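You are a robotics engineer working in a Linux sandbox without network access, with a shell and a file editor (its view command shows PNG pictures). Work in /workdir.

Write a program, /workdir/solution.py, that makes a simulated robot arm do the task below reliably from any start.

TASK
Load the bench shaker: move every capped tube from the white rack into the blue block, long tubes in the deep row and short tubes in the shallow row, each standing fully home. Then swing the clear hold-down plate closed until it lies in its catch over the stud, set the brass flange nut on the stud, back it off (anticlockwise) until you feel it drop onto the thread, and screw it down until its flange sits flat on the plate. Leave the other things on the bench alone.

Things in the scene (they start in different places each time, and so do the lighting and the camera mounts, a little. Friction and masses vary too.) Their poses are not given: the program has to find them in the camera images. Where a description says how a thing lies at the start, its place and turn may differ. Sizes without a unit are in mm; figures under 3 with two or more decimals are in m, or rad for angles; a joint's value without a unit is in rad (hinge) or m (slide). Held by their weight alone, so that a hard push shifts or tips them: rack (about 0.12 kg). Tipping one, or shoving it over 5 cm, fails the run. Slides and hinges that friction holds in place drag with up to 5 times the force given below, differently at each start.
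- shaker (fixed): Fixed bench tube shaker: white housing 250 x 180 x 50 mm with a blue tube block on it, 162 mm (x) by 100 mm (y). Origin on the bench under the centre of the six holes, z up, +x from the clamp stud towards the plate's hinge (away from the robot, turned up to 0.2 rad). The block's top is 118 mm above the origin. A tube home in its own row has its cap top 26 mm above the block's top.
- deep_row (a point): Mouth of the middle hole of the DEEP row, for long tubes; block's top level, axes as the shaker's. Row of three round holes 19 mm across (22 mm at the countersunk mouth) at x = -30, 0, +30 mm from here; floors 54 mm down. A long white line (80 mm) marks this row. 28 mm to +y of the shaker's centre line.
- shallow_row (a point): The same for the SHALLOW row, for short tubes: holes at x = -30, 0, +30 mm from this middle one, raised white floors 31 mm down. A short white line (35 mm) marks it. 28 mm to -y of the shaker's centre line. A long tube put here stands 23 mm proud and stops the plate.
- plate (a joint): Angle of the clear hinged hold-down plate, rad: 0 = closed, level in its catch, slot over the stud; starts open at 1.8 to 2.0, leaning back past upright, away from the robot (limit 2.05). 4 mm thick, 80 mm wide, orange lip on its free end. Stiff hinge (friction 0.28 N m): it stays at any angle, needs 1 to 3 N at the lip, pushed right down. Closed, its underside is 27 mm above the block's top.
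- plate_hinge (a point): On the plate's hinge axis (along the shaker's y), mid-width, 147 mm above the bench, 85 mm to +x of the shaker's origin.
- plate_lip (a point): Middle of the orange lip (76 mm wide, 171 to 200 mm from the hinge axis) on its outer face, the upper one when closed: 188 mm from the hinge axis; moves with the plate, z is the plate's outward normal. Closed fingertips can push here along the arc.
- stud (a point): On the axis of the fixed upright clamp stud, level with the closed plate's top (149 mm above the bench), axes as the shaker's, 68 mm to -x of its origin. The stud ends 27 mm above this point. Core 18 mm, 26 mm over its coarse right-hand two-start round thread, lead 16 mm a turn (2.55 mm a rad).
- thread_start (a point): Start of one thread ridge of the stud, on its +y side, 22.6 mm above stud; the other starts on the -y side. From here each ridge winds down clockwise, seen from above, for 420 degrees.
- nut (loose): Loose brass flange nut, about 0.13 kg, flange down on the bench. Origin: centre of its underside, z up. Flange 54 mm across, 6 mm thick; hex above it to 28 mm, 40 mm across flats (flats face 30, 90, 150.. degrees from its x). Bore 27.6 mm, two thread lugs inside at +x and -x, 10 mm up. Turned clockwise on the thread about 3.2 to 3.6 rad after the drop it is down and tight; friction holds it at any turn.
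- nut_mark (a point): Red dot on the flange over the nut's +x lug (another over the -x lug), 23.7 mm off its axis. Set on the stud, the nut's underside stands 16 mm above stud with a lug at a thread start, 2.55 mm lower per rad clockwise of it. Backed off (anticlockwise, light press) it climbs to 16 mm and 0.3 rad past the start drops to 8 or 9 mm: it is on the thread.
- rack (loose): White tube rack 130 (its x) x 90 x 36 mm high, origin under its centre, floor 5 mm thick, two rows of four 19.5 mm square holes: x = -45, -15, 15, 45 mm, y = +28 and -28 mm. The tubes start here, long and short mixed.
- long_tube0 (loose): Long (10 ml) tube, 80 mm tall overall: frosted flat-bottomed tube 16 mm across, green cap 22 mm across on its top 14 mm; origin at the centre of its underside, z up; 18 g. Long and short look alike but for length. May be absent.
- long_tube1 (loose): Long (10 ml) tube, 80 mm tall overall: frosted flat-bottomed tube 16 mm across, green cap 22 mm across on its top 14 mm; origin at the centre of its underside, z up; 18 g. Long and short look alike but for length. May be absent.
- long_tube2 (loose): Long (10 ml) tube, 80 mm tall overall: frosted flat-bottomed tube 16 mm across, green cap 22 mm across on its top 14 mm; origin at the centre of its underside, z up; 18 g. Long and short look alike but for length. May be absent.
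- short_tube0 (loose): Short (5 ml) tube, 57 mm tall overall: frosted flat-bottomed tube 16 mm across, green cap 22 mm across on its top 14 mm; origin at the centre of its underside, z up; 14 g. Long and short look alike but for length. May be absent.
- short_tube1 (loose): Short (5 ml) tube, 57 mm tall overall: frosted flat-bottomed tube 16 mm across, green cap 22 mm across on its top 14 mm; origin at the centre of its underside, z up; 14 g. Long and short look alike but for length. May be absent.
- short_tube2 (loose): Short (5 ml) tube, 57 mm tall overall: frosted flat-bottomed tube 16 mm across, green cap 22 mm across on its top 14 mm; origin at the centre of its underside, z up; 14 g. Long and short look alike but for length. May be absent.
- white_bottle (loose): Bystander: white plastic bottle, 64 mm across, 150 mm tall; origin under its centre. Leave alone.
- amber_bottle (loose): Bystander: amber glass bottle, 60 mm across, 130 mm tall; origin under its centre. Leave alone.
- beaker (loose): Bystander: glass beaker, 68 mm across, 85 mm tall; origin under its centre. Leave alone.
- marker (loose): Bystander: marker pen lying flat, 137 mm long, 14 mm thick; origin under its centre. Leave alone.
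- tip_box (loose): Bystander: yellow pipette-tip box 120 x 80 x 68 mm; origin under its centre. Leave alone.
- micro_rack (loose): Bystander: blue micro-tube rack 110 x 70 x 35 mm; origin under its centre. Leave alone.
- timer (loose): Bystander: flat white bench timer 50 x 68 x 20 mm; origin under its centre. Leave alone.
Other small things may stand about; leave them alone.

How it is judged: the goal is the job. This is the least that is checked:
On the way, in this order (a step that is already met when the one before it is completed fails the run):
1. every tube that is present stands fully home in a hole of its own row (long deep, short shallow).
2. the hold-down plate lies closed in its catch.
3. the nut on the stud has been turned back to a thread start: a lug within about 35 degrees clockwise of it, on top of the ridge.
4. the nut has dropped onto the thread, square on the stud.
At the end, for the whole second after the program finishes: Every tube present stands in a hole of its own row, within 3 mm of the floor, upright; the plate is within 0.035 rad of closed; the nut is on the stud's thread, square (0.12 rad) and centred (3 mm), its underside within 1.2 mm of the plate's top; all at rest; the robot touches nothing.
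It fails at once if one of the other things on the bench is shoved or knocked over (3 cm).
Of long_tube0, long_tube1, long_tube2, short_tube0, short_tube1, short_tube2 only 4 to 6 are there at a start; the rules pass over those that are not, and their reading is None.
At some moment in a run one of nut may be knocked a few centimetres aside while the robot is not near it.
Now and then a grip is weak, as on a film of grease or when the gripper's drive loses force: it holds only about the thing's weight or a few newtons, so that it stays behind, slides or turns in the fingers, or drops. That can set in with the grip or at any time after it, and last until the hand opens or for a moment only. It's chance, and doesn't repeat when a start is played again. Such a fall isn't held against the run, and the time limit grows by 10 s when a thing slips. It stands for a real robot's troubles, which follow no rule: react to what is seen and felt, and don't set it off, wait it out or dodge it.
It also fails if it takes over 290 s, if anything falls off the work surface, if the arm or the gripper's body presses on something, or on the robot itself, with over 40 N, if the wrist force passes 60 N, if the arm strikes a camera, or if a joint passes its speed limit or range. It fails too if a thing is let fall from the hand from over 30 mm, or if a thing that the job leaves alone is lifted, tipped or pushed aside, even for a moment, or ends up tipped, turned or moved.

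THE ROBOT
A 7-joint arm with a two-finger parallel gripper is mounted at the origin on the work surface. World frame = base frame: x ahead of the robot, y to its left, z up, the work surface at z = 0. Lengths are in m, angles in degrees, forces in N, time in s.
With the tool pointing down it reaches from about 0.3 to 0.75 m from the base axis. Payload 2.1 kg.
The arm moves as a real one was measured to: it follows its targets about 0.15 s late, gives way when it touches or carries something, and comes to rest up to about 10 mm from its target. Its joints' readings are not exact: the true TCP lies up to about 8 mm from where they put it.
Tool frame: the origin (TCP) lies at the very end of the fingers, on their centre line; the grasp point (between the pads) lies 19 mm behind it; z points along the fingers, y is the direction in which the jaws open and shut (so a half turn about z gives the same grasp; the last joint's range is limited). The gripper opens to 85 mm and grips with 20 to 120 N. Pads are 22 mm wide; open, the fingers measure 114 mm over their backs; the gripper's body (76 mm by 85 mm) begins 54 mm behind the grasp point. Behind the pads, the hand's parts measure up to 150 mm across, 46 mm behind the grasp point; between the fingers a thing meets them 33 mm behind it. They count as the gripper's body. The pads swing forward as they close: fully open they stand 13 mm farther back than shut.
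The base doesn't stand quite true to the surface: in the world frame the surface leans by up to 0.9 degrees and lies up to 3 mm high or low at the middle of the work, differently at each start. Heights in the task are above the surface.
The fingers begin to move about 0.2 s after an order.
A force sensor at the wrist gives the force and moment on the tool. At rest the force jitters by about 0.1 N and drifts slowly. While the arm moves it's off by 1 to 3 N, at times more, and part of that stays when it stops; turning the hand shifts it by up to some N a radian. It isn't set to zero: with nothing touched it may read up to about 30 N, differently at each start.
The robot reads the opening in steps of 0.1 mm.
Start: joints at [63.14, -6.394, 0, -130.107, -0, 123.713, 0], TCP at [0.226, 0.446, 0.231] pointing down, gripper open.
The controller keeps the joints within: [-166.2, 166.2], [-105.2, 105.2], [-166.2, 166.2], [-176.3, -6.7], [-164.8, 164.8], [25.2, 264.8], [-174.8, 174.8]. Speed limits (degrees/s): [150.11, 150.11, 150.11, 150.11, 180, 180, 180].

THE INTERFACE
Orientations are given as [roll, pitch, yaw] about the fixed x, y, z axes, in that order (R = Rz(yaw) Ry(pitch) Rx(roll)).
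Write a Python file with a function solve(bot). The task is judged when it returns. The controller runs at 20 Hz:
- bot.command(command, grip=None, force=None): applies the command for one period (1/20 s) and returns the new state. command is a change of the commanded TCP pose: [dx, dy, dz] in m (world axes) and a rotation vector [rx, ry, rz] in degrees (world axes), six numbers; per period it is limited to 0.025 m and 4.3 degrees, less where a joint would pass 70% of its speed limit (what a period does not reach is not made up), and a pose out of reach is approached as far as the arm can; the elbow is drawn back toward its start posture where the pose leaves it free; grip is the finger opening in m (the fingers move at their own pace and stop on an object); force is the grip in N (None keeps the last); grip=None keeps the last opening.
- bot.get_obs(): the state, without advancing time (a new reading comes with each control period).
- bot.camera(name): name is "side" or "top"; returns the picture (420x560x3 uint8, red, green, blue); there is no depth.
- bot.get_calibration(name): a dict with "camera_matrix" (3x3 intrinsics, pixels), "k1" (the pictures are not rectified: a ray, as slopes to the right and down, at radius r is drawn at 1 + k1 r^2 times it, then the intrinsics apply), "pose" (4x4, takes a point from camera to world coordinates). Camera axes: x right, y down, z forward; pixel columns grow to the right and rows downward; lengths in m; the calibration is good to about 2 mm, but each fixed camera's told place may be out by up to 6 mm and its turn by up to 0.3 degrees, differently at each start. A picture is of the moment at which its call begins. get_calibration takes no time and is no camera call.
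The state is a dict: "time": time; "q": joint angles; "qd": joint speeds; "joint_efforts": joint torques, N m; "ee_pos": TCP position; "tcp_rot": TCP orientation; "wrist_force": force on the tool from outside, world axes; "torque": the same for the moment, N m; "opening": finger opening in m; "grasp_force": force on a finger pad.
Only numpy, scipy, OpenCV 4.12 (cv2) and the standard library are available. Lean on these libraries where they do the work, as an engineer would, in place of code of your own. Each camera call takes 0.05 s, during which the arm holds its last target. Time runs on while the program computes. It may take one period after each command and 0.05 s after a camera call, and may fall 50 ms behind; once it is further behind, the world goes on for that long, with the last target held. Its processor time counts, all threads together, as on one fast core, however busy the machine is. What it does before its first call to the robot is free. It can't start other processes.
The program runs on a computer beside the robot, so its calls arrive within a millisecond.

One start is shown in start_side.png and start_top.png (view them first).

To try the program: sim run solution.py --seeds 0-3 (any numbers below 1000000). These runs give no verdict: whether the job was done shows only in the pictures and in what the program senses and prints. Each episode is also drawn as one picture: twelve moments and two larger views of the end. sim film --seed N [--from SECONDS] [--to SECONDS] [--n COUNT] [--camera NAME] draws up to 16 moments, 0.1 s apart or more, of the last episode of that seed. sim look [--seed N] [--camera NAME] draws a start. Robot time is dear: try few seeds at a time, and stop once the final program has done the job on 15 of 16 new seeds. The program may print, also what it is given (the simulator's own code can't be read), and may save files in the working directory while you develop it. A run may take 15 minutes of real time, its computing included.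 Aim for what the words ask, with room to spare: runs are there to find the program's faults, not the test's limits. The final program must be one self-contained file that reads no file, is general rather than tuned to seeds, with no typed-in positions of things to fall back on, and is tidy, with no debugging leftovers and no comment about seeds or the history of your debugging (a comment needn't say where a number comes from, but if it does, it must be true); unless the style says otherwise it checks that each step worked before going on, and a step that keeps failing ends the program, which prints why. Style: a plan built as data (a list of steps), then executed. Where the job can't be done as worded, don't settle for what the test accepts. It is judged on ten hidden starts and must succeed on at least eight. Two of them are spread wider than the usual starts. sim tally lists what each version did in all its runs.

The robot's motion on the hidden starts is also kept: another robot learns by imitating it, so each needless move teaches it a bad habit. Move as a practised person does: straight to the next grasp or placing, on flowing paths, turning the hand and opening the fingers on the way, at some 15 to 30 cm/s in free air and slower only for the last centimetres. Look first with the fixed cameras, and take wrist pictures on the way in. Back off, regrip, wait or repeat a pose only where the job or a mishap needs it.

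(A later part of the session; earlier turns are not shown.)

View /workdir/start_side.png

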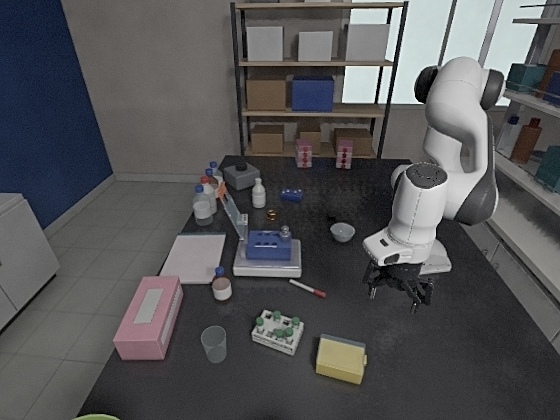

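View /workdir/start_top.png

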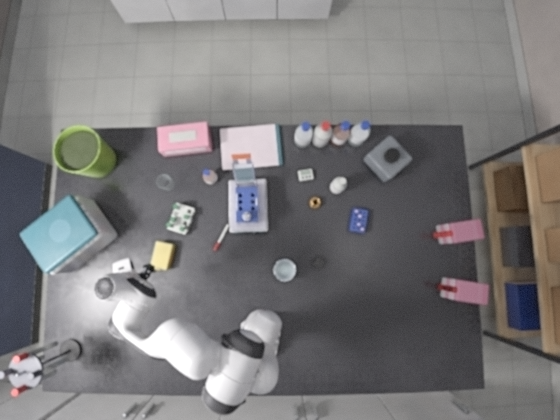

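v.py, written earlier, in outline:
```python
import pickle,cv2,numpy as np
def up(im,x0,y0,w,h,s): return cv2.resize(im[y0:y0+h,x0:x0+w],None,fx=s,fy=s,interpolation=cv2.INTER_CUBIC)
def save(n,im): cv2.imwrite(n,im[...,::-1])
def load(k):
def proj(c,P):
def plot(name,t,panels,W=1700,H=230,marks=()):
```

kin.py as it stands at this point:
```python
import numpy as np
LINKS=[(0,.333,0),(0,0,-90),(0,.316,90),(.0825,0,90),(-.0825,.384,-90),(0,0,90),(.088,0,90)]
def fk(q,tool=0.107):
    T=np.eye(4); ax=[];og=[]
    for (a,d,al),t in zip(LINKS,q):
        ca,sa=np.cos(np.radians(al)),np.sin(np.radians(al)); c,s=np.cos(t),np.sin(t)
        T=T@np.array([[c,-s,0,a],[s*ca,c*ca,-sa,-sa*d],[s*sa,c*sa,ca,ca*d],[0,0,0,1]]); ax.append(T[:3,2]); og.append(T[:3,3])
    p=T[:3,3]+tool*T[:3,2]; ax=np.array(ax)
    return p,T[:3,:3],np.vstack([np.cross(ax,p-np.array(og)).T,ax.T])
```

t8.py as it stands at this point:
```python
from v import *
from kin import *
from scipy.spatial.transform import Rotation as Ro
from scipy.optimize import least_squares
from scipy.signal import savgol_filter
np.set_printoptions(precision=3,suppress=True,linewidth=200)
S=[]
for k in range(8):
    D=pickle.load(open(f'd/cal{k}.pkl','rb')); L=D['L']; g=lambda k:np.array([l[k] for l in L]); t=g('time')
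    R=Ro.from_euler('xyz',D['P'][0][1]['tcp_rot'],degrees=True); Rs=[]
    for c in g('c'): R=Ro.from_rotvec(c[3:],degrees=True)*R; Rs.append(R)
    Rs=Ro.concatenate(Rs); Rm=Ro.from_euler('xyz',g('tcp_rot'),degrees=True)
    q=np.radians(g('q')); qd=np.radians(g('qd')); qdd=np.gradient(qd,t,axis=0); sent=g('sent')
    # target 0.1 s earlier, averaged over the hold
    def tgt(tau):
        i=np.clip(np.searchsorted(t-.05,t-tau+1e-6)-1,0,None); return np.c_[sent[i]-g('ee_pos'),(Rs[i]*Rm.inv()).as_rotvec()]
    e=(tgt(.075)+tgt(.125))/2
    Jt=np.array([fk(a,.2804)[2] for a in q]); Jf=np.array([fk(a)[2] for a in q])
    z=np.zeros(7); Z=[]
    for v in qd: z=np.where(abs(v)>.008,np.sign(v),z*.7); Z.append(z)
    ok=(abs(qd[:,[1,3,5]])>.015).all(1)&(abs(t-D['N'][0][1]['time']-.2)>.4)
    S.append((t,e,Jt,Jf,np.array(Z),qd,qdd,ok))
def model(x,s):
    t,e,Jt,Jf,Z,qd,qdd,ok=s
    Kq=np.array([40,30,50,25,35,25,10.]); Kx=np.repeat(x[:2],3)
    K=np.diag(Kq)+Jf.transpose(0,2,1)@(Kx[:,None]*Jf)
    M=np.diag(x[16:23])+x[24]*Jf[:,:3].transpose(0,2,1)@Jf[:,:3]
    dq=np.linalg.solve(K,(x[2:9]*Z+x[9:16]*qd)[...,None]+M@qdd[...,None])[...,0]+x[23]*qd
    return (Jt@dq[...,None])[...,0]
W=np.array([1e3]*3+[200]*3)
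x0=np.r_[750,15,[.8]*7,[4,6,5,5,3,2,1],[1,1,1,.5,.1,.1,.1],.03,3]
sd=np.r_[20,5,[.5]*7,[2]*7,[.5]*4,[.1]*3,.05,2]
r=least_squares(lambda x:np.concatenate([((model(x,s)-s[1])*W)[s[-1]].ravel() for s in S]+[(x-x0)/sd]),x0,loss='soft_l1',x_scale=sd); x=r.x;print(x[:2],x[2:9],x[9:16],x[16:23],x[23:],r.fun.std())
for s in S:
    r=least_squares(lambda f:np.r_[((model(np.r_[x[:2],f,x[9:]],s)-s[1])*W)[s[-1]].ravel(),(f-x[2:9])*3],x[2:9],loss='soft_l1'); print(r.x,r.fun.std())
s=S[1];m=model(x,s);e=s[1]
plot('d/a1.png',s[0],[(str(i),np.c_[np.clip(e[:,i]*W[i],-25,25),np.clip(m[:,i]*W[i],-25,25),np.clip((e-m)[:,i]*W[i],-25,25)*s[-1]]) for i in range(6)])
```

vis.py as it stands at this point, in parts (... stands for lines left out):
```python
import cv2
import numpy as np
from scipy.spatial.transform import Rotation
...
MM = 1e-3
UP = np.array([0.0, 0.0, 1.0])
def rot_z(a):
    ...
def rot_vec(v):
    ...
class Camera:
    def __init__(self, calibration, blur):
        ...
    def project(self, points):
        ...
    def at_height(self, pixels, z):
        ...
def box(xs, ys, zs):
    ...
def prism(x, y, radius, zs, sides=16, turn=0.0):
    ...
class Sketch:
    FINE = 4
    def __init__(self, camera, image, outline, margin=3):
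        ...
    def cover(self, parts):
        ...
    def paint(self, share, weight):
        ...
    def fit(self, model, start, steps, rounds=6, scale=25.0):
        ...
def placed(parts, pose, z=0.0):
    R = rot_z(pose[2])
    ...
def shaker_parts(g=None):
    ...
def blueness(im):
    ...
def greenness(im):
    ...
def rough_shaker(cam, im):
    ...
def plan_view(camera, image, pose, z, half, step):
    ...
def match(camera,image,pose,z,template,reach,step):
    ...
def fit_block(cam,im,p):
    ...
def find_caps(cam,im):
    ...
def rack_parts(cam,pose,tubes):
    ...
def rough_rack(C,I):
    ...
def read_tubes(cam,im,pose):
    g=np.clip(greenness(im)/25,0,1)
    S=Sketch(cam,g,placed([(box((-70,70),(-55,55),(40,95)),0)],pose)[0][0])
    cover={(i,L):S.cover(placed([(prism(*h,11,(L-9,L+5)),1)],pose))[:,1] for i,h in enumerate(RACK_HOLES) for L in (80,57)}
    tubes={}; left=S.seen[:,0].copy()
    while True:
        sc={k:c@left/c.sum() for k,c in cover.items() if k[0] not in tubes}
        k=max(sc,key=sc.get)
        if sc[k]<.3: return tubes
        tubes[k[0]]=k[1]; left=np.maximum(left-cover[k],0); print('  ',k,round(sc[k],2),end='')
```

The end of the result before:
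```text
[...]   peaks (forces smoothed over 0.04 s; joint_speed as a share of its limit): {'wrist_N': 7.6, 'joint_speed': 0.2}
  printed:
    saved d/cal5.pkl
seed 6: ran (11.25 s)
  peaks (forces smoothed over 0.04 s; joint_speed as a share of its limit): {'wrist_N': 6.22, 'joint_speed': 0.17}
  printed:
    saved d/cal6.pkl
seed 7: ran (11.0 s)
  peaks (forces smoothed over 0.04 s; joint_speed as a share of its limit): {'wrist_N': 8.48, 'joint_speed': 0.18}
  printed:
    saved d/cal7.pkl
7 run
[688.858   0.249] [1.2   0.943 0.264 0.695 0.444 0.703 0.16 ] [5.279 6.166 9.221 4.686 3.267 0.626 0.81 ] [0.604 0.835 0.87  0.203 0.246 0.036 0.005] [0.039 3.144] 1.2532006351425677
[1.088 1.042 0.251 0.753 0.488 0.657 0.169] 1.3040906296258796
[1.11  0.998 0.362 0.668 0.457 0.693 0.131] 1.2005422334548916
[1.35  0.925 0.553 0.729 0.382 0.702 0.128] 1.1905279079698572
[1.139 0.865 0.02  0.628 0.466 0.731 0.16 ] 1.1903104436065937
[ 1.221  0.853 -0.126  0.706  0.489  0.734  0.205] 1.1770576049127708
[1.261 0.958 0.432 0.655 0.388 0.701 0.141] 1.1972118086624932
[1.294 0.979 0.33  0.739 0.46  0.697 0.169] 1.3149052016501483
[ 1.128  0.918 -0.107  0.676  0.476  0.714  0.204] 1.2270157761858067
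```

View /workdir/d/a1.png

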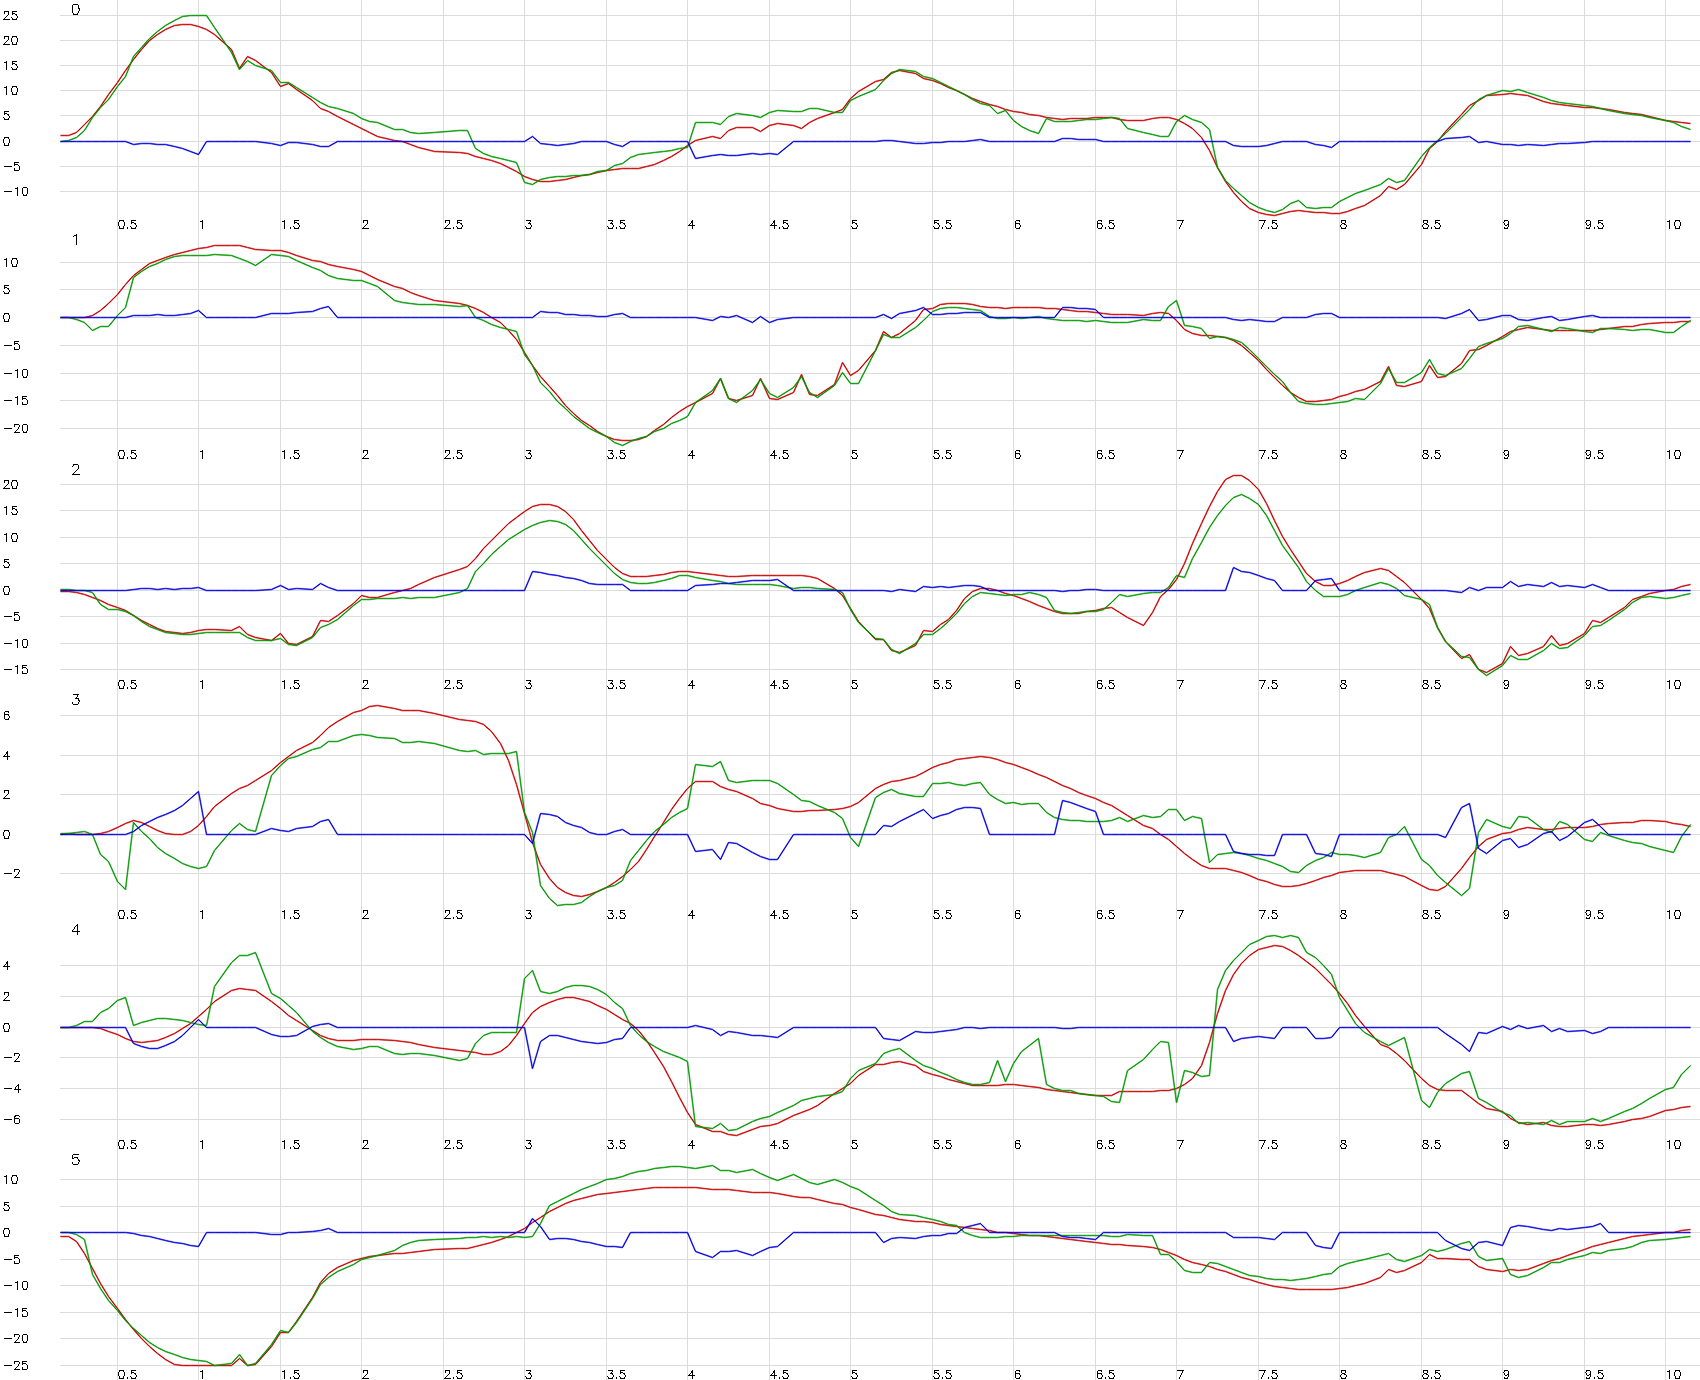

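```bash
cd /workdir; python3 - <<'E'
s=open('t8.py').read()
s=s.replace("Kq=np.array([40,30,50,25,35,25,10.]);","Kq=x[25:32]; Jf=Jf+(Jt-Jf)*x[32];").replace(",.03,3]",",.03,3,[40,30,50,25,35,25,10.],0,0,0,0,0]").replace(",.05,2]",",.05,2,[10]*7,.5,1,1,1,3]").replace("np.r_[20,5,","np.r_[100,5,")
s=s.replace("(x[2:9]*Z+x[9:16]*qd)[...,None]","(x[2:9]*Z+x[9:16]*qd+np.array([0,x[33],0,x[34],0,x[35],0]))[...,None]")
open('t8b.py','w').write(s)
E
python3 t8b.py | head -3
cat > t9.py <<'E'
from v import *
from kin import *
from vis import *
# average the wrist in link coordinates
def frame(q,n):
    T=np.eye(4)
    for (a,d,al),t in list(zip(LINKS,q))[:n]:
        ca,sa=np.cos(np.radians(al)),np.sin(np.radians(al)); c,s=np.cos(t),np.sin(t)
        T=T@np.array([[c,-s,0,a],[s*ca,c*ca,-sa,-sa*d],[s*sa,c*sa,ca,ca*d],[0,0,0,1]])
    return T
if __name__=='__main__':
  rows=[]
  for k in (0,1,2,5,6):
    D=pickle.load(open(f'd/cal{k}.pkl','rb')); row=[]; t=D['N'][0][1]['time']; print(k,D['N'][0][1]['ee_pos'])
    side=[p for p in D['P'] if p[0]=='side']; top=[p for p in D['P'] if p[0]=='top']
    for n,o,im in [min(side,key=lambda p:abs(p[1]['time']-2.6)),min(side,key=lambda p:abs(p[1]['time']-t)),side[-1],min(top,key=lambda p:abs(p[1]['time']-2.6)),min(top,key=lambda p:abs(p[1]['time']-t)),top[-1]]:
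        C=Camera(D['cal'][n],1); q=np.radians(o['q']); T=frame(np.r_[q[:6],0],7)
        f=lambda P:C.project(P@T[:3,:3].T+T[:3,3])
        u=f(np.array([0,0,.1 if n=='side' else -.07])); x,y=u.round().astype(int)
        a=up(im,x-20,y-20,40,40,8)
        c=prism(0,0,44,(107,),24) if n=='side' else prism(0,0,32,(-72,),24)
        for w in f(c): cv2.circle(a,(int((w[0]-x+20.5)*8),int((w[1]-y+20.5)*8)),1,(255,0,0),-1)
        row.append(a)
    rows.append(np.hstack(row))
  save('d/a0.png',np.vstack(rows))
E
python3 t9.py
```

View /workdir/d/a0.png

```text
[706.332   1.848] [0.836 1.465 0.148 0.498 0.175 0.785 0.764] [3.887 4.106 6.776 3.25  0.49  1.204 3.004] [-0.616  0.766  0.005 -0.116  0.025  0.085  0.018] [ 0.048  4.735 24.697 29.107 42.649 11.107  9.251 32.308 41.656  0.076 -0.705  0.196  0.111  0.   ] 0.8883782141313257
[0.721 1.436 0.273 0.45  0.179 0.772 0.737] 0.9347460688695294
[0.807 1.481 0.346 0.508 0.172 0.777 0.682] 0.8760456064501653
0 [ 0.57431445 -0.01123503  0.1259206 ]
1 [ 0.56785435 -0.02577069  0.12216066]
2 [ 0.56370545 -0.00916585  0.12274369]
5 [ 0.49653714 -0.01983473  0.12175562]
6 [ 0.5645572  -0.00728161  0.12496622]
```

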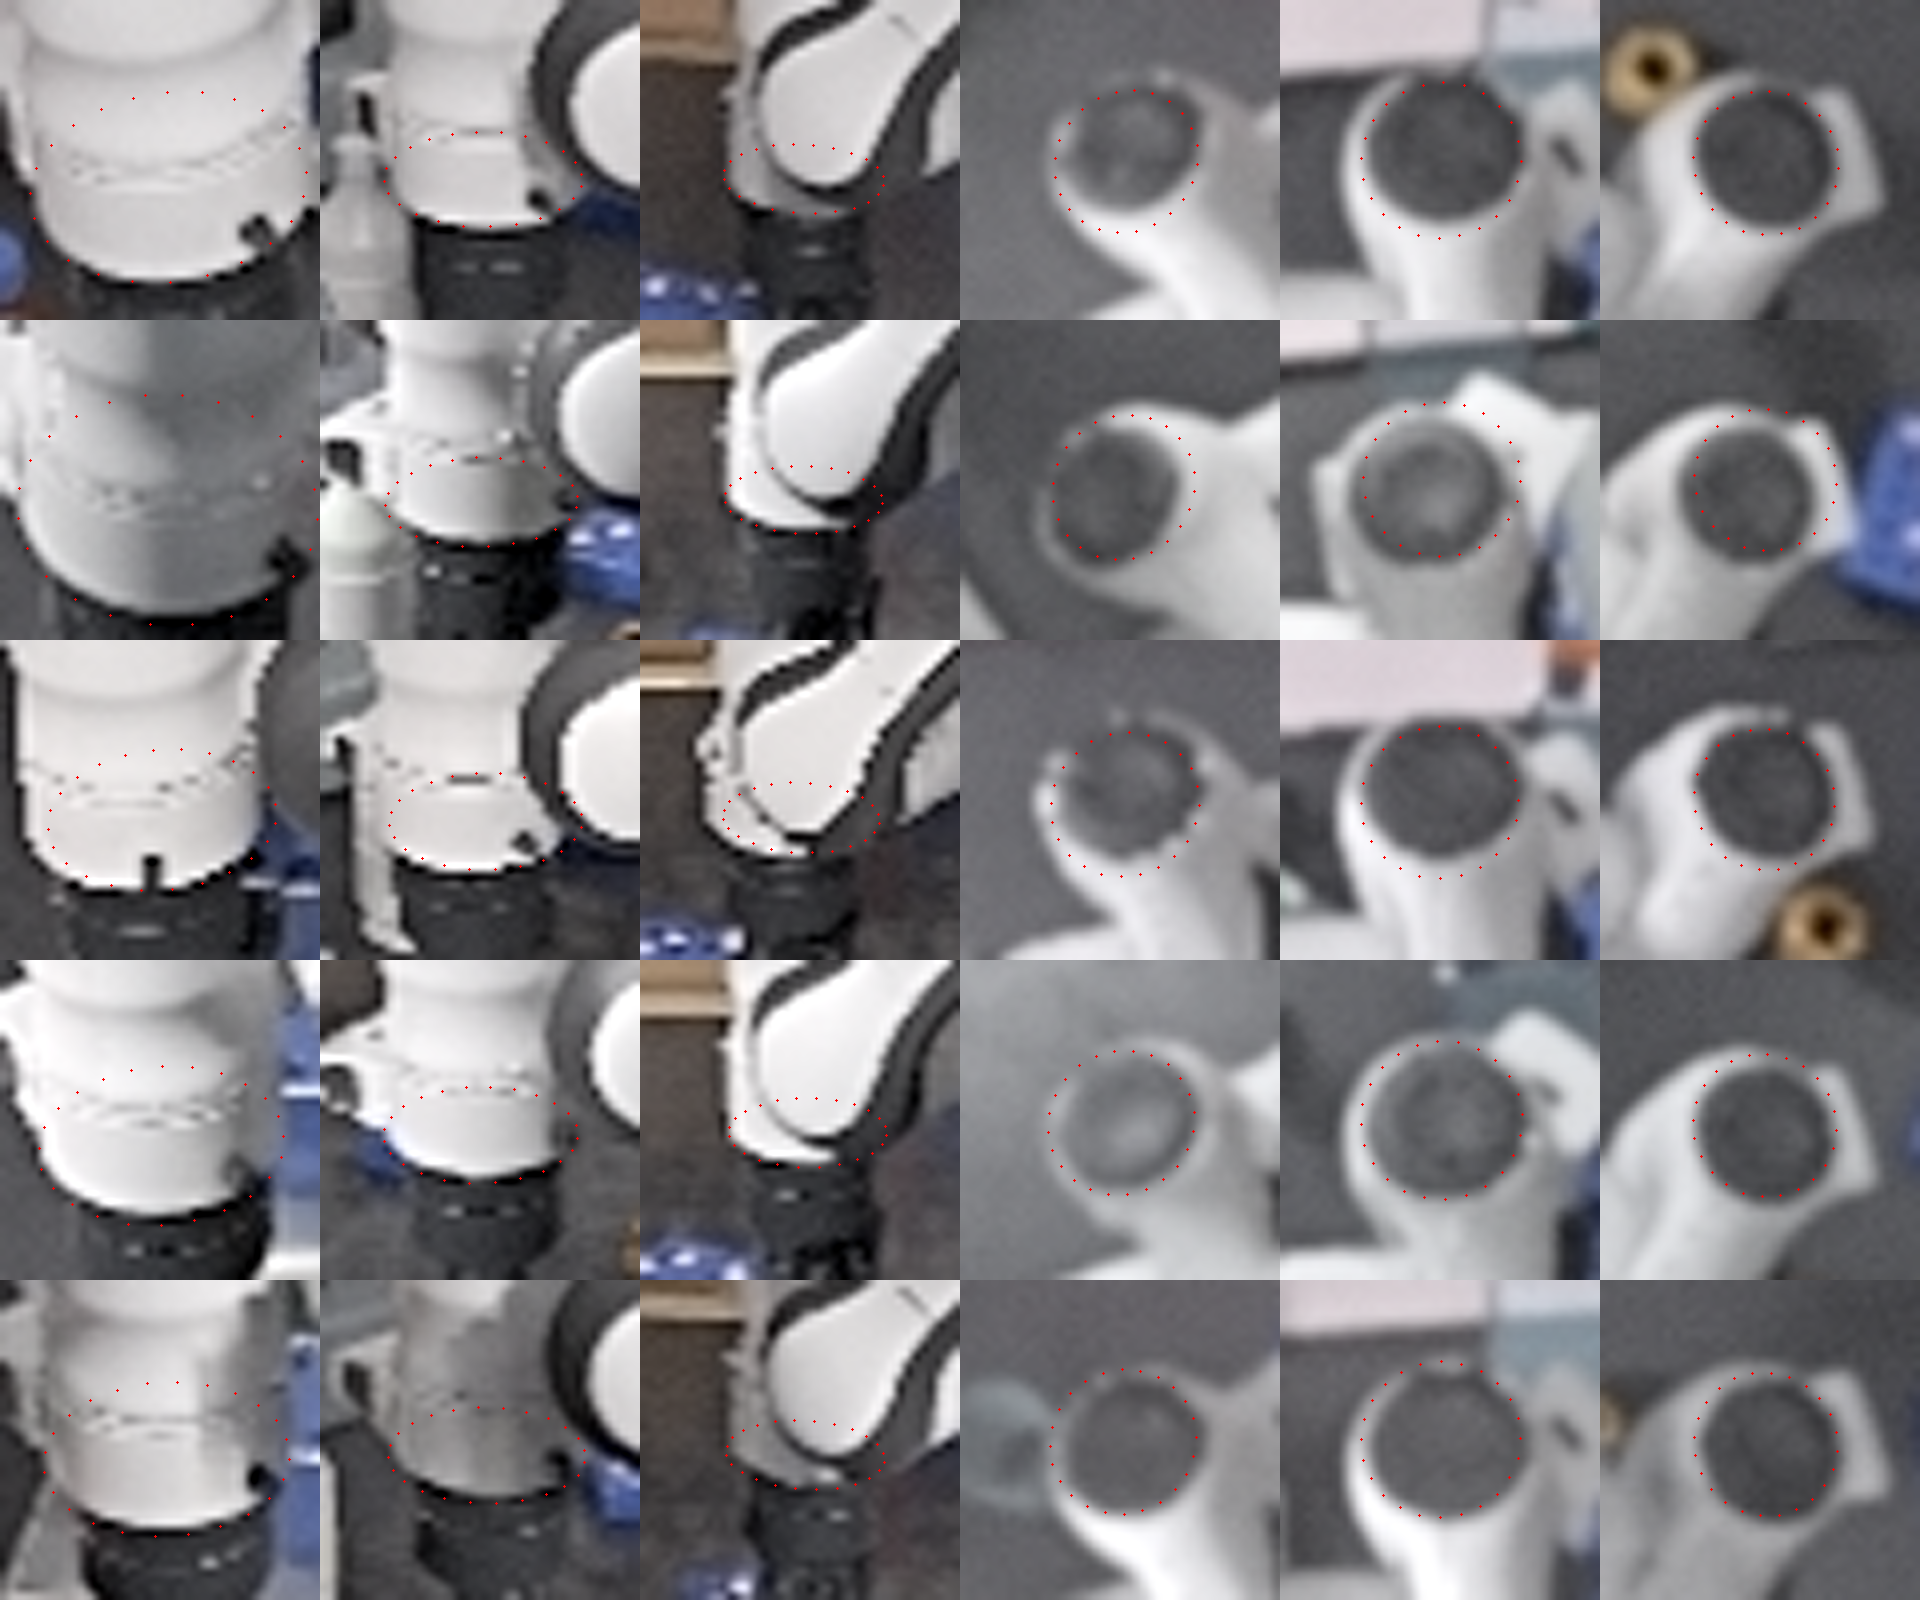

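```bash
cd /workdir; cat > t10.py <<'E'
from v import *
from vis import *
from t9 import frame
from scipy.optimize import least_squares
np.set_printoptions(precision=2,suppress=True,linewidth=200)
def edges(grey,px,normal,reach=4.,contrast=10):
    """brighter along the normal"""
    g=cv2.GaussianBlur(grey,(0,0),.6)
    def slope(at,d):
        P=(at[:,None]+d[None,:,None]*normal[:,None]).astype('f4'); n=normal[:,None].astype('f4')*.5
        return cv2.remap(g,P+n,None,cv2.INTER_CUBIC)-cv2.remap(g,P-n,None,cv2.INTER_CUBIC)
    d=np.arange(-1.5*reach,1.5*reach+.01,.25); G=np.sqrt(np.maximum(slope(px,d),0))
    s=np.stack(np.meshgrid(*[np.arange(-reach,reach+.01,.5)]*2),-1).reshape(-1,2)
    i=np.clip(np.round((s@normal.T-d[0])/.25).astype(int),0,len(d)-1)
    sh=s[(G[np.arange(len(px)),i].mean(1)-.02*(s**2).sum(1)).argmax()]
    d=np.arange(-1.5,1.51,.25); G=slope(px+sh,d); pk=G.max(1); am=G.argmax(1)
    w=np.maximum(G-.6*pk[:,None],0)+1e-9
    off=(w*d).sum(1)/w.sum(1)
    ok=(pk>contrast)&(am>0)&(am<len(d)-1)
    return px+sh+off[:,None]*normal,ok
def capc(g,a): return np.c_[g[0]+g[3]*np.cos(a),g[1]+g[4]*np.sin(a),g[2]+g[5]*g[3]*np.cos(a)]*MM
def rimc(g,a): return np.c_[g[6]*np.cos(a),g[6]*np.sin(a),g[7]+0*a]*MM
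def back(w): return .0547-np.sqrt(.055**2-(w/2-.006)**2)
def finger(g,u,w,sg):
    # u: (side, thickness share, height above the tip)
    return np.c_[u[:,0]*g[8]*MM,sg*(w/2+u[:,1]*g[9]*MM),.2804+g[10]*MM-back(w)-u[:,2]*MM]
def tf(T,P): return P@T[:3,:3].T+T[:3,3]
def normals(px,inside):
    t=np.gradient(px,axis=0); n=t[:,::-1]*[1,-1]; n/=np.linalg.norm(n,axis=1,keepdims=True)
    return n*np.sign(((px-inside)*n).sum(1))[:,None]
G0=np.array([1,0,-72,31,31,.2,44,106,11,7,0.])
def measure(G0):
  R=[]
  for k in range(8):
    D=pickle.load(open(f'd/cal{k}.pkl','rb')); C={'side':Camera(D['cal']['side'],.5),'top':Camera(D['cal']['top'],.9)}
    I={n:im.astype(float) for n,o,im in D['P'][:2]}
    M=[]; B={}; B['top']=fit_block(C['top'],I['top'],rough_shaker(C['top'],I['top'])); B['side']=fit_block(C['side'],I['side'],B['top'])
    p=rough_rack(C,I)[1]; tubes={}; K={}
    for n in ('top','side','side','top'):
        p=K.get(n,p)
        S=Sketch(C[n],I[n],placed([(box((-68,68),(-48,48),(0,40)),0)],p)[0][0])
        K[n]=p=S.fit(lambda x:rack_parts(C[n],x,tubes),p,[.0015,.0015,.03],rounds=12,scale=40)
        if n=='side' and not tubes: tubes=read_tubes(C[n],I[n],p)
    for n,o,im in D['P']:
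        q=np.radians(o['q']); T6=frame(np.r_[q[:6],0],7); T7=frame(q,7); grey=im.mean(2).astype('f4'); c=C[n]; v=np.abs(o['qd']).max()
        if n=='top':
            a=np.radians(np.arange(50,311,13)); px=c.project(tf(T6,capc(G0,a))); nr=normals(px,c.project(tf(T6,G0[:3]*MM)))
            m,ok=edges(grey,px,nr,contrast=6)
            if ok.sum()>10: M.append(('cap',n,q,a[ok],m[ok],nr[ok],o))
        elif o['ee_pos'][1]>-.12 and o['time']>1:
            d=T6[:3,:3].T@(c.t-T6[:3,3]); a=np.arctan2(d[1],d[0])+np.radians(np.arange(-70,71,7))
            px=c.project(tf(T6,rimc(G0,a))); nr=-normals(px,c.project(tf(T6,np.array([0,0,.1]))))
            m,ok=edges(grey,px,nr,contrast=15)
            if ok.sum()>10: M.append(('rim',n,q,a[ok],m[ok],nr[ok],o))
            if o['ee_pos'][2]<.135 or 0:
                d=T7[:3,:3].T@(c.t-T7[:3,3]); sg=np.sign(d[1]); w=o['opening']
                if w<.01: continue
                U=[];N=[]
                cen=c.project(tf(T7,finger(G0,np.array([[0,.5,8.]]),w,sg)))
                for sx in (-1,1):
                    th=0 if sx*d[0]>0 else 1
                    U.append(np.array([[sx,th,h] for h in (2,5,8,11,14)],float))
                U.append(np.array([[x,1,0] for x in (-.6,-.3,0,.3,.6)],float))
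                for u in U: N.append(normals(c.project(tf(T7,finger(G0,u,w,sg))),cen))
                U=np.vstack(U); nr=np.vstack(N); px=c.project(tf(T7,finger(G0,U,w,sg)))
                m,ok=edges(grey,px,nr,contrast=15)
                if ok.sum()>9: M.append(('fin',n,q,(U[ok],w,sg),m[ok],nr[ok],o))
    R.append((C,B,K,M,np.radians(D['N'][0][1]['q'])))
  return R
SD=np.r_[[.003]*3,[.0022]*3,[.003]*3,[.0022]*3,.0017,.007,.007,[.003]*7,[.001]*3]
import copy
def res(z,G,r,det=False):
    C,B,K,M,qt=r; x=z[:len(SD)]*SD; C2={}
    for i,n in enumerate(('side','top')):
        c=copy.copy(C[n]); c.t=c.t+x[6*i:6*i+3]; c.R=rot_vec(x[6*i+3:6*i+6])@c.R; C2[n]=c
    Rt=rot_vec([x[13],x[14],0]); o0=np.array([.5,0,0]); W=lambda P:(P-o0)@Rt.T+o0+x[12]*UP
    out=[z[:len(SD)]]; dq=x[15:22]+np.array([0,G[11],0,G[12],0,G[13],0])*1e-3
    for O,h,xy in ((B,.118,z[-4:-2]),(K,.036,z[-2:])):
        P=W(np.r_[O['top'][:2]+xy*MM,h])
        for n in C: out.append((C2[n].project(P)-C[n].project(np.r_[O[n][:2],h]))/.2)
    T=frame(qt+dq,7); p=tf(T,np.array([0,0,.2804+G[10]*MM])+x[22:25]); p=(p-o0-x[12]*UP)@Rt; out.append([(p[2]-.118)/.0004])
    dd=[]
    for kind,n,q,a,m,nr,o in M:
        if kind=='fin': P=tf(frame(q+dq,7),finger(G,*a)+x[22:25])
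        else: P=tf(frame(np.r_[(q+dq)[:6],0],7),(capc if kind=='cap' else rimc)(G,a))
        e=((C2[n].project(P)-m)*nr).sum(1); out.append(e/.6); dd.append((kind,round(o['time'],2),len(e),np.linalg.lstsq(nr,e)[0],e.std().round(2)))
    return (out,dd) if det else np.concatenate(out)
if __name__=='__main__':
  G=np.r_[G0,0,0,0]; GS=np.r_[3,3,5,3,3,.2,2,3,1,2,4,5,5,5]; Gp=G.copy()
  for it in range(2):
    R=measure(G); print(); nz=len(SD)+4
    if it==0: Z=np.zeros((8,nz))
    for _ in range(4):
        H=np.diag(1/GS**2); b=-(G-Gp)/GS**2; keep=[]
        for z,r in zip(Z,R):
            e=res(z,G,r); w=1/np.sqrt(1+(e/1.)**2); w[:nz+5]=1
            Jz=np.stack([res(z+d,G,r)-e for d in np.eye(nz)*.01],1)/.01*w[:,None]; Jg=np.stack([res(z,G+d,r)-e for d in np.eye(len(G))*.01],1)/.01*w[:,None]; e=e*w
            A=np.linalg.inv(Jz.T@Jz); Bm=Jz.T@Jg; H+=Jg.T@Jg-Bm.T@A@Bm; b+=-Jg.T@e+Bm.T@A@Jz.T@e; keep.append((A,Bm,Jz.T@e))
        dG=np.linalg.solve(H,b); G=G+dG
        for z,(A,Bm,g) in zip(Z,keep): z-=A@(g+Bm@dG)
    print(G,np.sqrt(np.diag(np.linalg.inv(H))))
  print(Z); print(np.sqrt((Z**2).mean(0)))
  for z,r in list(zip(Z,R)):
    out,dd=res(z,G,r,True); print(np.concatenate(out[1:6]))
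    if r is R[0] or r is R[1]:
      for d in dd: print('   ',*d)
E
python3 t10.py
```

```text
   (0, 80) 0.7   (1, 80) 0.67   (4, 57) 0.67   (6, 57) 0.66   (3, 57) 0.63   (1, 80) 0.73   (3, 57) 0.7   (7, 80) 0.65   (0, 57) 0.49   (0, 80) 0.69   (4, 57) 0.65   (6, 57) 0.64   (3, 80) 0.63   (7, 80) 0.6   (0, 80) 0.8   (3, 57) 0.78   (7, 80) 0.75   (6, 80) 0.75   (1, 57) 0.74   (4, 57) 0.74   (7, 80) 0.6   (0, 57) 0.59   (3, 57) 0.59   (1, 57) 0.57   (6, 80) 0.57   (0, 80) 0.61   (6, 57) 0.59   (4, 80) 0.58   (3, 57) 0.57   (6, 80) 0.67   (1, 57) 0.66   (3, 80) 0.65   (7, 80) 0.65   (0, 57) 0.63   (4, 57) 0.49   (4, 57) 0.66   (7, 57) 0.65   (3, 80) 0.65   (0, 80) 0.64   (1, 57) 0.58
[ -1.14   1.58 -70.84  32.2   31.58   0.3   43.93  99.56   9.75   7.94   1.12   4.78  -3.05  -4.94] [0.72 0.48 1.72 0.25 0.08 0.02 0.25 0.87 0.15 0.62 0.88 1.49 1.83 2.56]
   (0, 80) 0.7   (1, 80) 0.67   (4, 57) 0.67   (6, 57) 0.66   (3, 57) 0.63   (1, 80) 0.73   (3, 57) 0.7   (7, 80) 0.65   (0, 57) 0.49   (0, 80) 0.69   (4, 57) 0.65   (6, 57) 0.64   (3, 80) 0.63   (7, 80) 0.6   (0, 80) 0.8   (3, 57) 0.78   (7, 80) 0.75   (6, 80) 0.75   (1, 57) 0.74   (4, 57) 0.74   (7, 80) 0.6   (0, 57) 0.59   (3, 57) 0.59   (1, 57) 0.57   (6, 80) 0.57   (0, 80) 0.61   (6, 57) 0.59   (4, 80) 0.58   (3, 57) 0.57   (6, 80) 0.67   (1, 57) 0.66   (3, 80) 0.65   (7, 80) 0.65   (0, 57) 0.63   (4, 57) 0.49   (4, 57) 0.66   (7, 57) 0.65   (3, 80) 0.65   (0, 80) 0.64   (1, 57) 0.58
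[ -1.08   1.57 -70.73  32.24  31.58   0.3   43.94  99.54   9.71   8.01   1.1    4.78  -3.1   -4.99] [0.72 0.48 1.72 0.26 0.08 0.02 0.25 0.87 0.15 0.61 0.88 1.48 1.83 2.56]
[[  0.13   0.44   0.11  -1.01  -1.24  -0.48  -0.96  -0.06  -1.08  -0.66   0.78   1.06   0.6    2.26  -0.22  -0.78   0.59   0.07  -0.31   0.04  -0.26  -0.03  -0.35  -0.19   0.05  -5.74   0.33  -8.31
   -4.71]
 [ -0.53   0.09  -0.05  -0.19  -1.     0.33   0.88  -1.6    0.24  -1.52  -0.54  -0.36  -0.58   0.54   0.27  -0.01  -0.26  -0.3   -0.45   0.22  -0.    -0.08  -1.78  -0.24  -0.13   4.23  -9.15   4.4
  -10.31]
 [ -1.26  -0.26   0.9   -0.68   1.41  -0.83  -1.47  -0.49  -1.11   0.37   0.56   0.45   0.03   1.36  -0.12  -0.31   0.12   0.27   0.48   0.09   0.51   0.02   0.65  -0.81  -0.2   -6.33   1.45  -7.22
   -1.3 ]
 [ -0.    -1.25  -0.73   1.12  -0.28   0.48  -0.19   0.16  -0.39   1.33  -0.06   0.06  -0.97   0.76   0.39  -0.25   0.48  -0.16   0.95  -0.1   -0.64  -0.1   -1.55   0.04  -0.48  -0.09   5.55  -0.92
    4.73]
 [ -0.01   0.73   0.21  -1.05  -1.04  -1.18   0.87  -0.18   0.59  -0.04  -0.36   1.31   0.14   0.91   0.17  -0.52   0.22  -0.45  -0.69  -0.14  -0.21  -0.04  -0.4   -0.1    0.24   4.46   1.26   1.69
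   -0.31]
 [  0.12   0.75  -0.    -0.52  -0.52  -0.88   0.2   -0.37   0.3   -0.08   0.04   1.12  -0.39   1.32  -0.2   -0.45  -0.47  -0.47  -0.32  -0.07  -0.22  -0.06  -0.57   0.3   -0.15   1.41   0.67  -1.05
   -1.28]
 [  0.4   -0.38  -0.28   0.59   1.     0.56   0.27   0.35  -0.45   0.88  -0.47  -0.25   0.48   0.38  -0.12  -0.03  -0.14   0.45  -0.15  -0.54  -0.04   0.01   0.32   0.14   0.56   2.93   4.36   2.12
    3.35]
 [ -0.53   0.28   0.01   0.44  -0.36  -0.28   0.96   0.63   0.05   0.52   0.45  -0.31   0.87   1.43   0.24  -0.03   0.05   0.4    0.11  -0.39   0.25  -0.04  -0.37   0.18   0.18   0.9    4.72   0.44
    2.25]]
[0.54 0.63 0.43 0.77 0.94 0.69 0.84 0.66 0.64 0.84 0.47 0.76 0.59 1.25 0.23 0.39 0.35 0.35 0.51 0.26 0.33 0.05 0.93 0.34 0.3  3.91 4.47 4.33 4.62]
[ 0.31 -0.4  -0.31 -0.32 -0.23  0.68  0.91  0.28 -0.06]
    cap 0.05 21 [ 0.34 -0.21] 0.44
    rim 1.3 18 [0.15 0.19] 0.24
    cap 1.55 18 [-0.16  0.01] 0.25
    rim 1.8 19 [-0.05  0.1 ] 0.07
    cap 2.05 21 [-0.13  0.01] 0.23
    rim 2.3 19 [ 0.34 -0.07] 0.27
    fin 2.3 13 [-0.3  -0.06] 0.3
    cap 2.55 21 [-0.2   0.13] 0.25
    rim 2.8 21 [-0.01 -0.15] 0.17
    fin 2.8 13 [ 0.14 -0.  ] 0.18
    rim 2.95 21 [ 0.02 -0.09] 0.15
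    fin 2.95 14 [ 0.   -0.02] 0.08
    cap 3.0 21 [0.03 0.09] 0.18
    cap 4.3 21 [0.04 0.03] 0.12
    rim 4.55 21 [ 0.   -0.02] 0.11
    cap 4.8 21 [-0.06  0.12] 0.15
    rim 5.05 21 [-0.07 -0.03] 0.16
    cap 5.3 21 [-0.04  0.03] 0.16
    rim 6.5 21 [-0.36 -0.01] 0.28
    cap 7.95 21 [ 0.02 -0.02] 0.11
    cap 8.45 21 [-0.02 -0.03] 0.13
    cap 8.95 21 [ 0.06 -0.04] 0.1
    cap 9.45 21 [ 0.01 -0.02] 0.12
    cap 9.95 21 [-0.02  0.01] 0.16
    cap 10.05 21 [0.02 0.04] 0.11
[-0.23 -0.27 -0.15  0.28 -0.14  0.08  0.14  0.23 -0.1 ]
    cap 0.05 21 [-0.01 -0.05] 0.11
    cap 1.1 21 [-0.09  0.02] 0.17
    rim 1.35 19 [0.33 0.01] 0.32
    cap 1.6 21 [ 0.12 -0.11] 0.22
    rim 1.85 17 [0.11 0.02] 0.12
    fin 1.85 14 [-0.4  -0.26] 0.43
    cap 2.1 21 [ 0.11 -0.06] 0.19
    rim 2.35 17 [0.11 0.02] 0.1
    fin 2.35 14 [0.1  0.13] 0.42
    rim 2.45 17 [0.16 0.03] 0.12
    fin 2.45 15 [0.06 0.02] 0.39
    cap 2.5 21 [-0.05 -0.08] 0.18
    rim 4.05 18 [ 0.03 -0.02] 0.12
    cap 4.3 21 [-0.16  0.11] 0.19
    rim 4.55 18 [0.09 0.05] 0.14
    cap 4.8 21 [-0.06  0.17] 0.17
    rim 5.05 18 [ 0.06 -0.01] 0.11
    cap 5.3 20 [0.08 0.02] 0.2
    rim 6.7 18 [-0.3  -0.01] 0.17
    cap 8.15 21 [-0.03  0.05] 0.21
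    cap 8.65 21 [ 0.01 -0.01] 0.15
    cap 9.15 21 [ 0.01 -0.11] 0.14
    cap 9.65 21 [ 0.08 -0.01] 0.2
    cap 10.15 21 [ 0.06 -0.09] 0.14
    cap 10.25 21 [ 0.01 -0.05] 0.11
[ 0.38 -0.69 -0.52 -0.4   0.03  0.96  0.94 -0.1  -0.11]
[ 0.43 -0.26 -0.22 -0.5  -0.24  0.13  0.19  0.4  -0.18]
[ 0.65 -0.41 -0.37 -0.77 -0.71  0.23  0.35  1.08  0.08]
[ 0.66 -0.72 -0.54 -0.73 -0.56  0.53  0.66  0.76 -0.05]
[ 0.76 -0.48 -0.44 -0.86 -0.11  0.19  0.23  0.14  0.28]
[-0.08 -0.56 -0.43  0.1  -0.46  0.62  0.74  0.69  0.11]
```

```bash
cd /workdir; sed -i "s/; print('  ',k,round(sc\[k\],2),end='')//" vis.py; python3 - <<'E'
s=open('t10.py').read()
s=s.replace("    for n,o,im in D['P']:\n        q=np.radians(o['q']);","""    K0=dict(K)
    for n in C:
        im=I[n]; gr=im[...,1]-.5*(im[...,0]+im[...,2]); S=Sketch(C[n],gr,placed([(box((-62,62),(-45,45),(40,90)),0)],K[n])[0][0])
        mod=lambda x:[(p,1) for p,_ in rack_parts(C[n],K0[n],{})[:1]]+[(p,2) for p,c in rack_parts(C[n],np.r_[x,K0[n][2]],tubes) if c==12]
        K[n]=np.r_[S.fit(mod,K[n][:2],[.0015,.0015]),K0[n][2]]
    print(k,[(K[n]-K0[n])[:2]*1e3 for n in C],end=' ')
    n='side'; im=I[n]; gr=im[...,1]-.5*(im[...,0]+im[...,2]); S=Sketch(C[n],gr,placed([(box((-62,62),(-45,45),(40,90)),0)],K[n])[0][0])
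    caps=[p for p,c in rack_parts(C[n],K[n],tubes) if c==12]
    print(S.fit(lambda x:[(p+np.r_[d,0],1+i) for i,(p,d) in enumerate(zip(caps,x.reshape(-1,2)))],np.zeros(2*len(caps)),[.0015]*2*len(caps))*1e3)
    for n,o,im in D['P']:
        q=np.radians(o['q']);""")
s=s.replace("R.append((C,B,K,M,np.radians(D['N'][0][1]['q'])))","R.append((C,B,K,M,D['N'][0][1]))")
s=s.replace("dq=x[15:22]+np.array([0,G[11],0,G[12],0,G[13],0])*1e-3","true=lambda o:np.radians(o['q'])+x[15:22]-o['joint_efforts']*np.array([G[11],G[11],G[12],G[12],G[13],G[13],G[13]])*1e-4")
s=s.replace("frame(qt+dq,7)","frame(true(qt),7)").replace("frame(q+dq,7)","frame(true(o),7)").replace("(q+dq)[:6]","true(o)[:6]").replace("(K,.036,","(K,.065,").replace("4,5,5,5]","4,2,2,2]")
s=s.replace("    if r is R[0] or r is R[1]:","    if 0:").replace("for it in range(2):","for it in range(1):").replace("G0=np.array([1,0,-72,31,31,.2,44,106,11,7,0.])","G0=np.array([-1,1,-71,32,31.6,.3,44,100,10,8,1.])").replace("np.eye(len(G))*.01],1)/.01","np.eye(len(G))*.01],1)/.01")
open('t11.py','w').write(s)
E
python3 t11.py
```

```text
0 [array([ 0.23, -0.8 ]), array([-0.76, -2.22])] [ 0.33 -0.94 -0.27 -0.67  0.08  0.68 -0.58 -0.16  0.21  1.04]
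1 [array([ 0.22, -1.51]), array([-0.64,  2.02])] [ 0.24  0.55 -0.09 -0.13 -0.03  0.16 -0.62  0.08]
2 [array([-0.81, -1.15]), array([ 1.14, -2.66])] [-0.17 -0.21 -0.12 -0.04  0.06  1.37  0.42 -1.36 -0.29  2.15]
3 [array([-0.46, -0.83]), array([-2.57, -0.58])] [-0.21  0.48 -0.05 -0.02 -0.36  0.04  0.41 -0.08 -0.12  0.17  0.3   0.82]
4 [array([ 0.16, -0.13]), array([-0.76, -1.34])] [-0.84 -0.39  1.05  0.01 -0.2   1.02 -0.33 -0.07  0.49 -0.08]
5 [array([-0.51, -1.78]), array([-1.98, -1.06])] [ 0.23  0.12 -0.18 -0.04 -0.16 -0.01  0.04 -0.01]
6 [array([ 0.66, -1.81]), array([ 1.34, -1.81])] [ 1.17 -0.46 -1.04  0.96  0.46  0.99 -0.63 -1.01  0.42  0.85 -0.36 -1.22]
7 [array([-0. , -1.4]), array([ 0.01, -1.53])] [ 0.14  0.51  0.73  0.22  0.05 -1.4  -0.02 -0.84 -0.56  0.53]

[ -0.46   1.71 -70.77  32.23  31.59   0.31  43.94  99.01   9.75   7.63   1.02   1.09   1.82   1.11] [0.65 0.48 1.72 0.25 0.08 0.02 0.25 0.85 0.16 0.6  0.86 0.25 0.61 1.87]
[[  0.1    0.58   0.28  -1.07  -0.87  -0.26  -1.07  -0.14  -1.07  -0.65   0.65   0.87   0.51   1.71  -0.18  -0.89   0.69  -0.01  -0.6   -0.03  -0.57  -0.05  -0.69  -0.12   0.13  -5.78  -0.5   -7.56
   -4.18]
 [ -0.56   0.43   0.14  -0.31  -0.9    0.31   0.73  -1.46   0.22  -1.73  -0.73  -0.51  -0.39   1.3    0.4    0.02   0.02  -0.36  -0.74   0.38  -0.12  -0.08  -1.78  -0.3   -0.21   4.1   -8.84   4.68
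  -11.14]
 [ -1.41  -0.15   1.03  -0.81   1.18  -0.74  -1.26  -0.61  -1.09   0.44   0.84   0.33   0.12   0.9   -0.11  -0.43   0.26   0.15   0.23  -0.21   0.54   0.01   0.58  -0.56  -0.07  -6.4    0.76  -8.27
   -1.09]
 [ -0.05  -1.08  -0.6    1.04  -0.16   0.5   -0.44   0.22  -0.5    1.23  -0.44  -0.07  -0.94   0.7    0.36  -0.22   0.77  -0.15   0.66   0.19  -0.94  -0.12  -1.81   0.11  -0.57  -0.01   5.26   0.48
    4.56]
 [ -0.07   0.81   0.28  -1.12  -0.93  -1.07   0.77  -0.22   0.58  -0.04  -0.49   1.18   0.08   0.47   0.1   -0.56   0.48  -0.49  -1.    -0.16  -0.47  -0.06  -0.73  -0.06   0.25   4.53   0.63   2.29
   -0.08]
 [  0.05   0.97   0.15  -0.69  -0.1   -0.7    0.04  -0.4    0.18  -0.1   -0.14   0.89  -0.23   1.42  -0.21  -0.51  -0.25  -0.54  -0.75  -0.05  -0.54  -0.08  -0.92   0.42  -0.17   1.18   0.49  -0.4
   -1.37]
 [  0.34  -0.33  -0.02   0.68   1.14   0.71   0.31   0.33  -0.43   0.8   -0.38  -0.38   0.47   0.27  -0.12  -0.13   0.03   0.38  -0.43  -0.62  -0.14  -0.02  -0.05   0.24   0.53   2.86   3.87   1.66
    3.  ]
 [ -0.61   0.3    0.16   0.46  -0.44  -0.22   0.97   0.61  -0.01   0.5    0.45  -0.39   0.92   1.37   0.2   -0.08   0.38   0.37  -0.15  -0.42   0.08  -0.06  -0.66   0.25   0.11   0.98   4.42   0.43
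    2.38]]
[0.59 0.66 0.45 0.82 0.82 0.63 0.8  0.64 0.63 0.87 0.55 0.67 0.55 1.12 0.24 0.45 0.44 0.35 0.63 0.32 0.51 0.07 1.06 0.3  0.31 3.91 4.21 4.42 4.75]
[ 0.18 -0.31 -0.24 -0.19 -0.08  0.52  0.66  0.07 -0.03]
[-0.38 -0.33 -0.16  0.45  0.09  0.28  0.39 -0.16 -0.15]
[ 0.61 -0.48 -0.4  -0.68 -0.64  0.49  0.58  0.82 -0.01]
[ 0.1  -0.23 -0.17 -0.11  0.31  0.17  0.25 -0.52 -0.2 ]
[ 0.52 -0.33 -0.3  -0.62 -0.54  0.08  0.15  0.83  0.11]
[ 0.4  -0.73 -0.52 -0.43 -0.23  0.61  0.68  0.3  -0.05]
[ 0.83 -0.44 -0.42 -0.94 -0.4   0.08  0.16  0.56  0.29]
[-0.08 -0.46 -0.35  0.09 -0.55  0.55  0.65  0.81  0.09]
```

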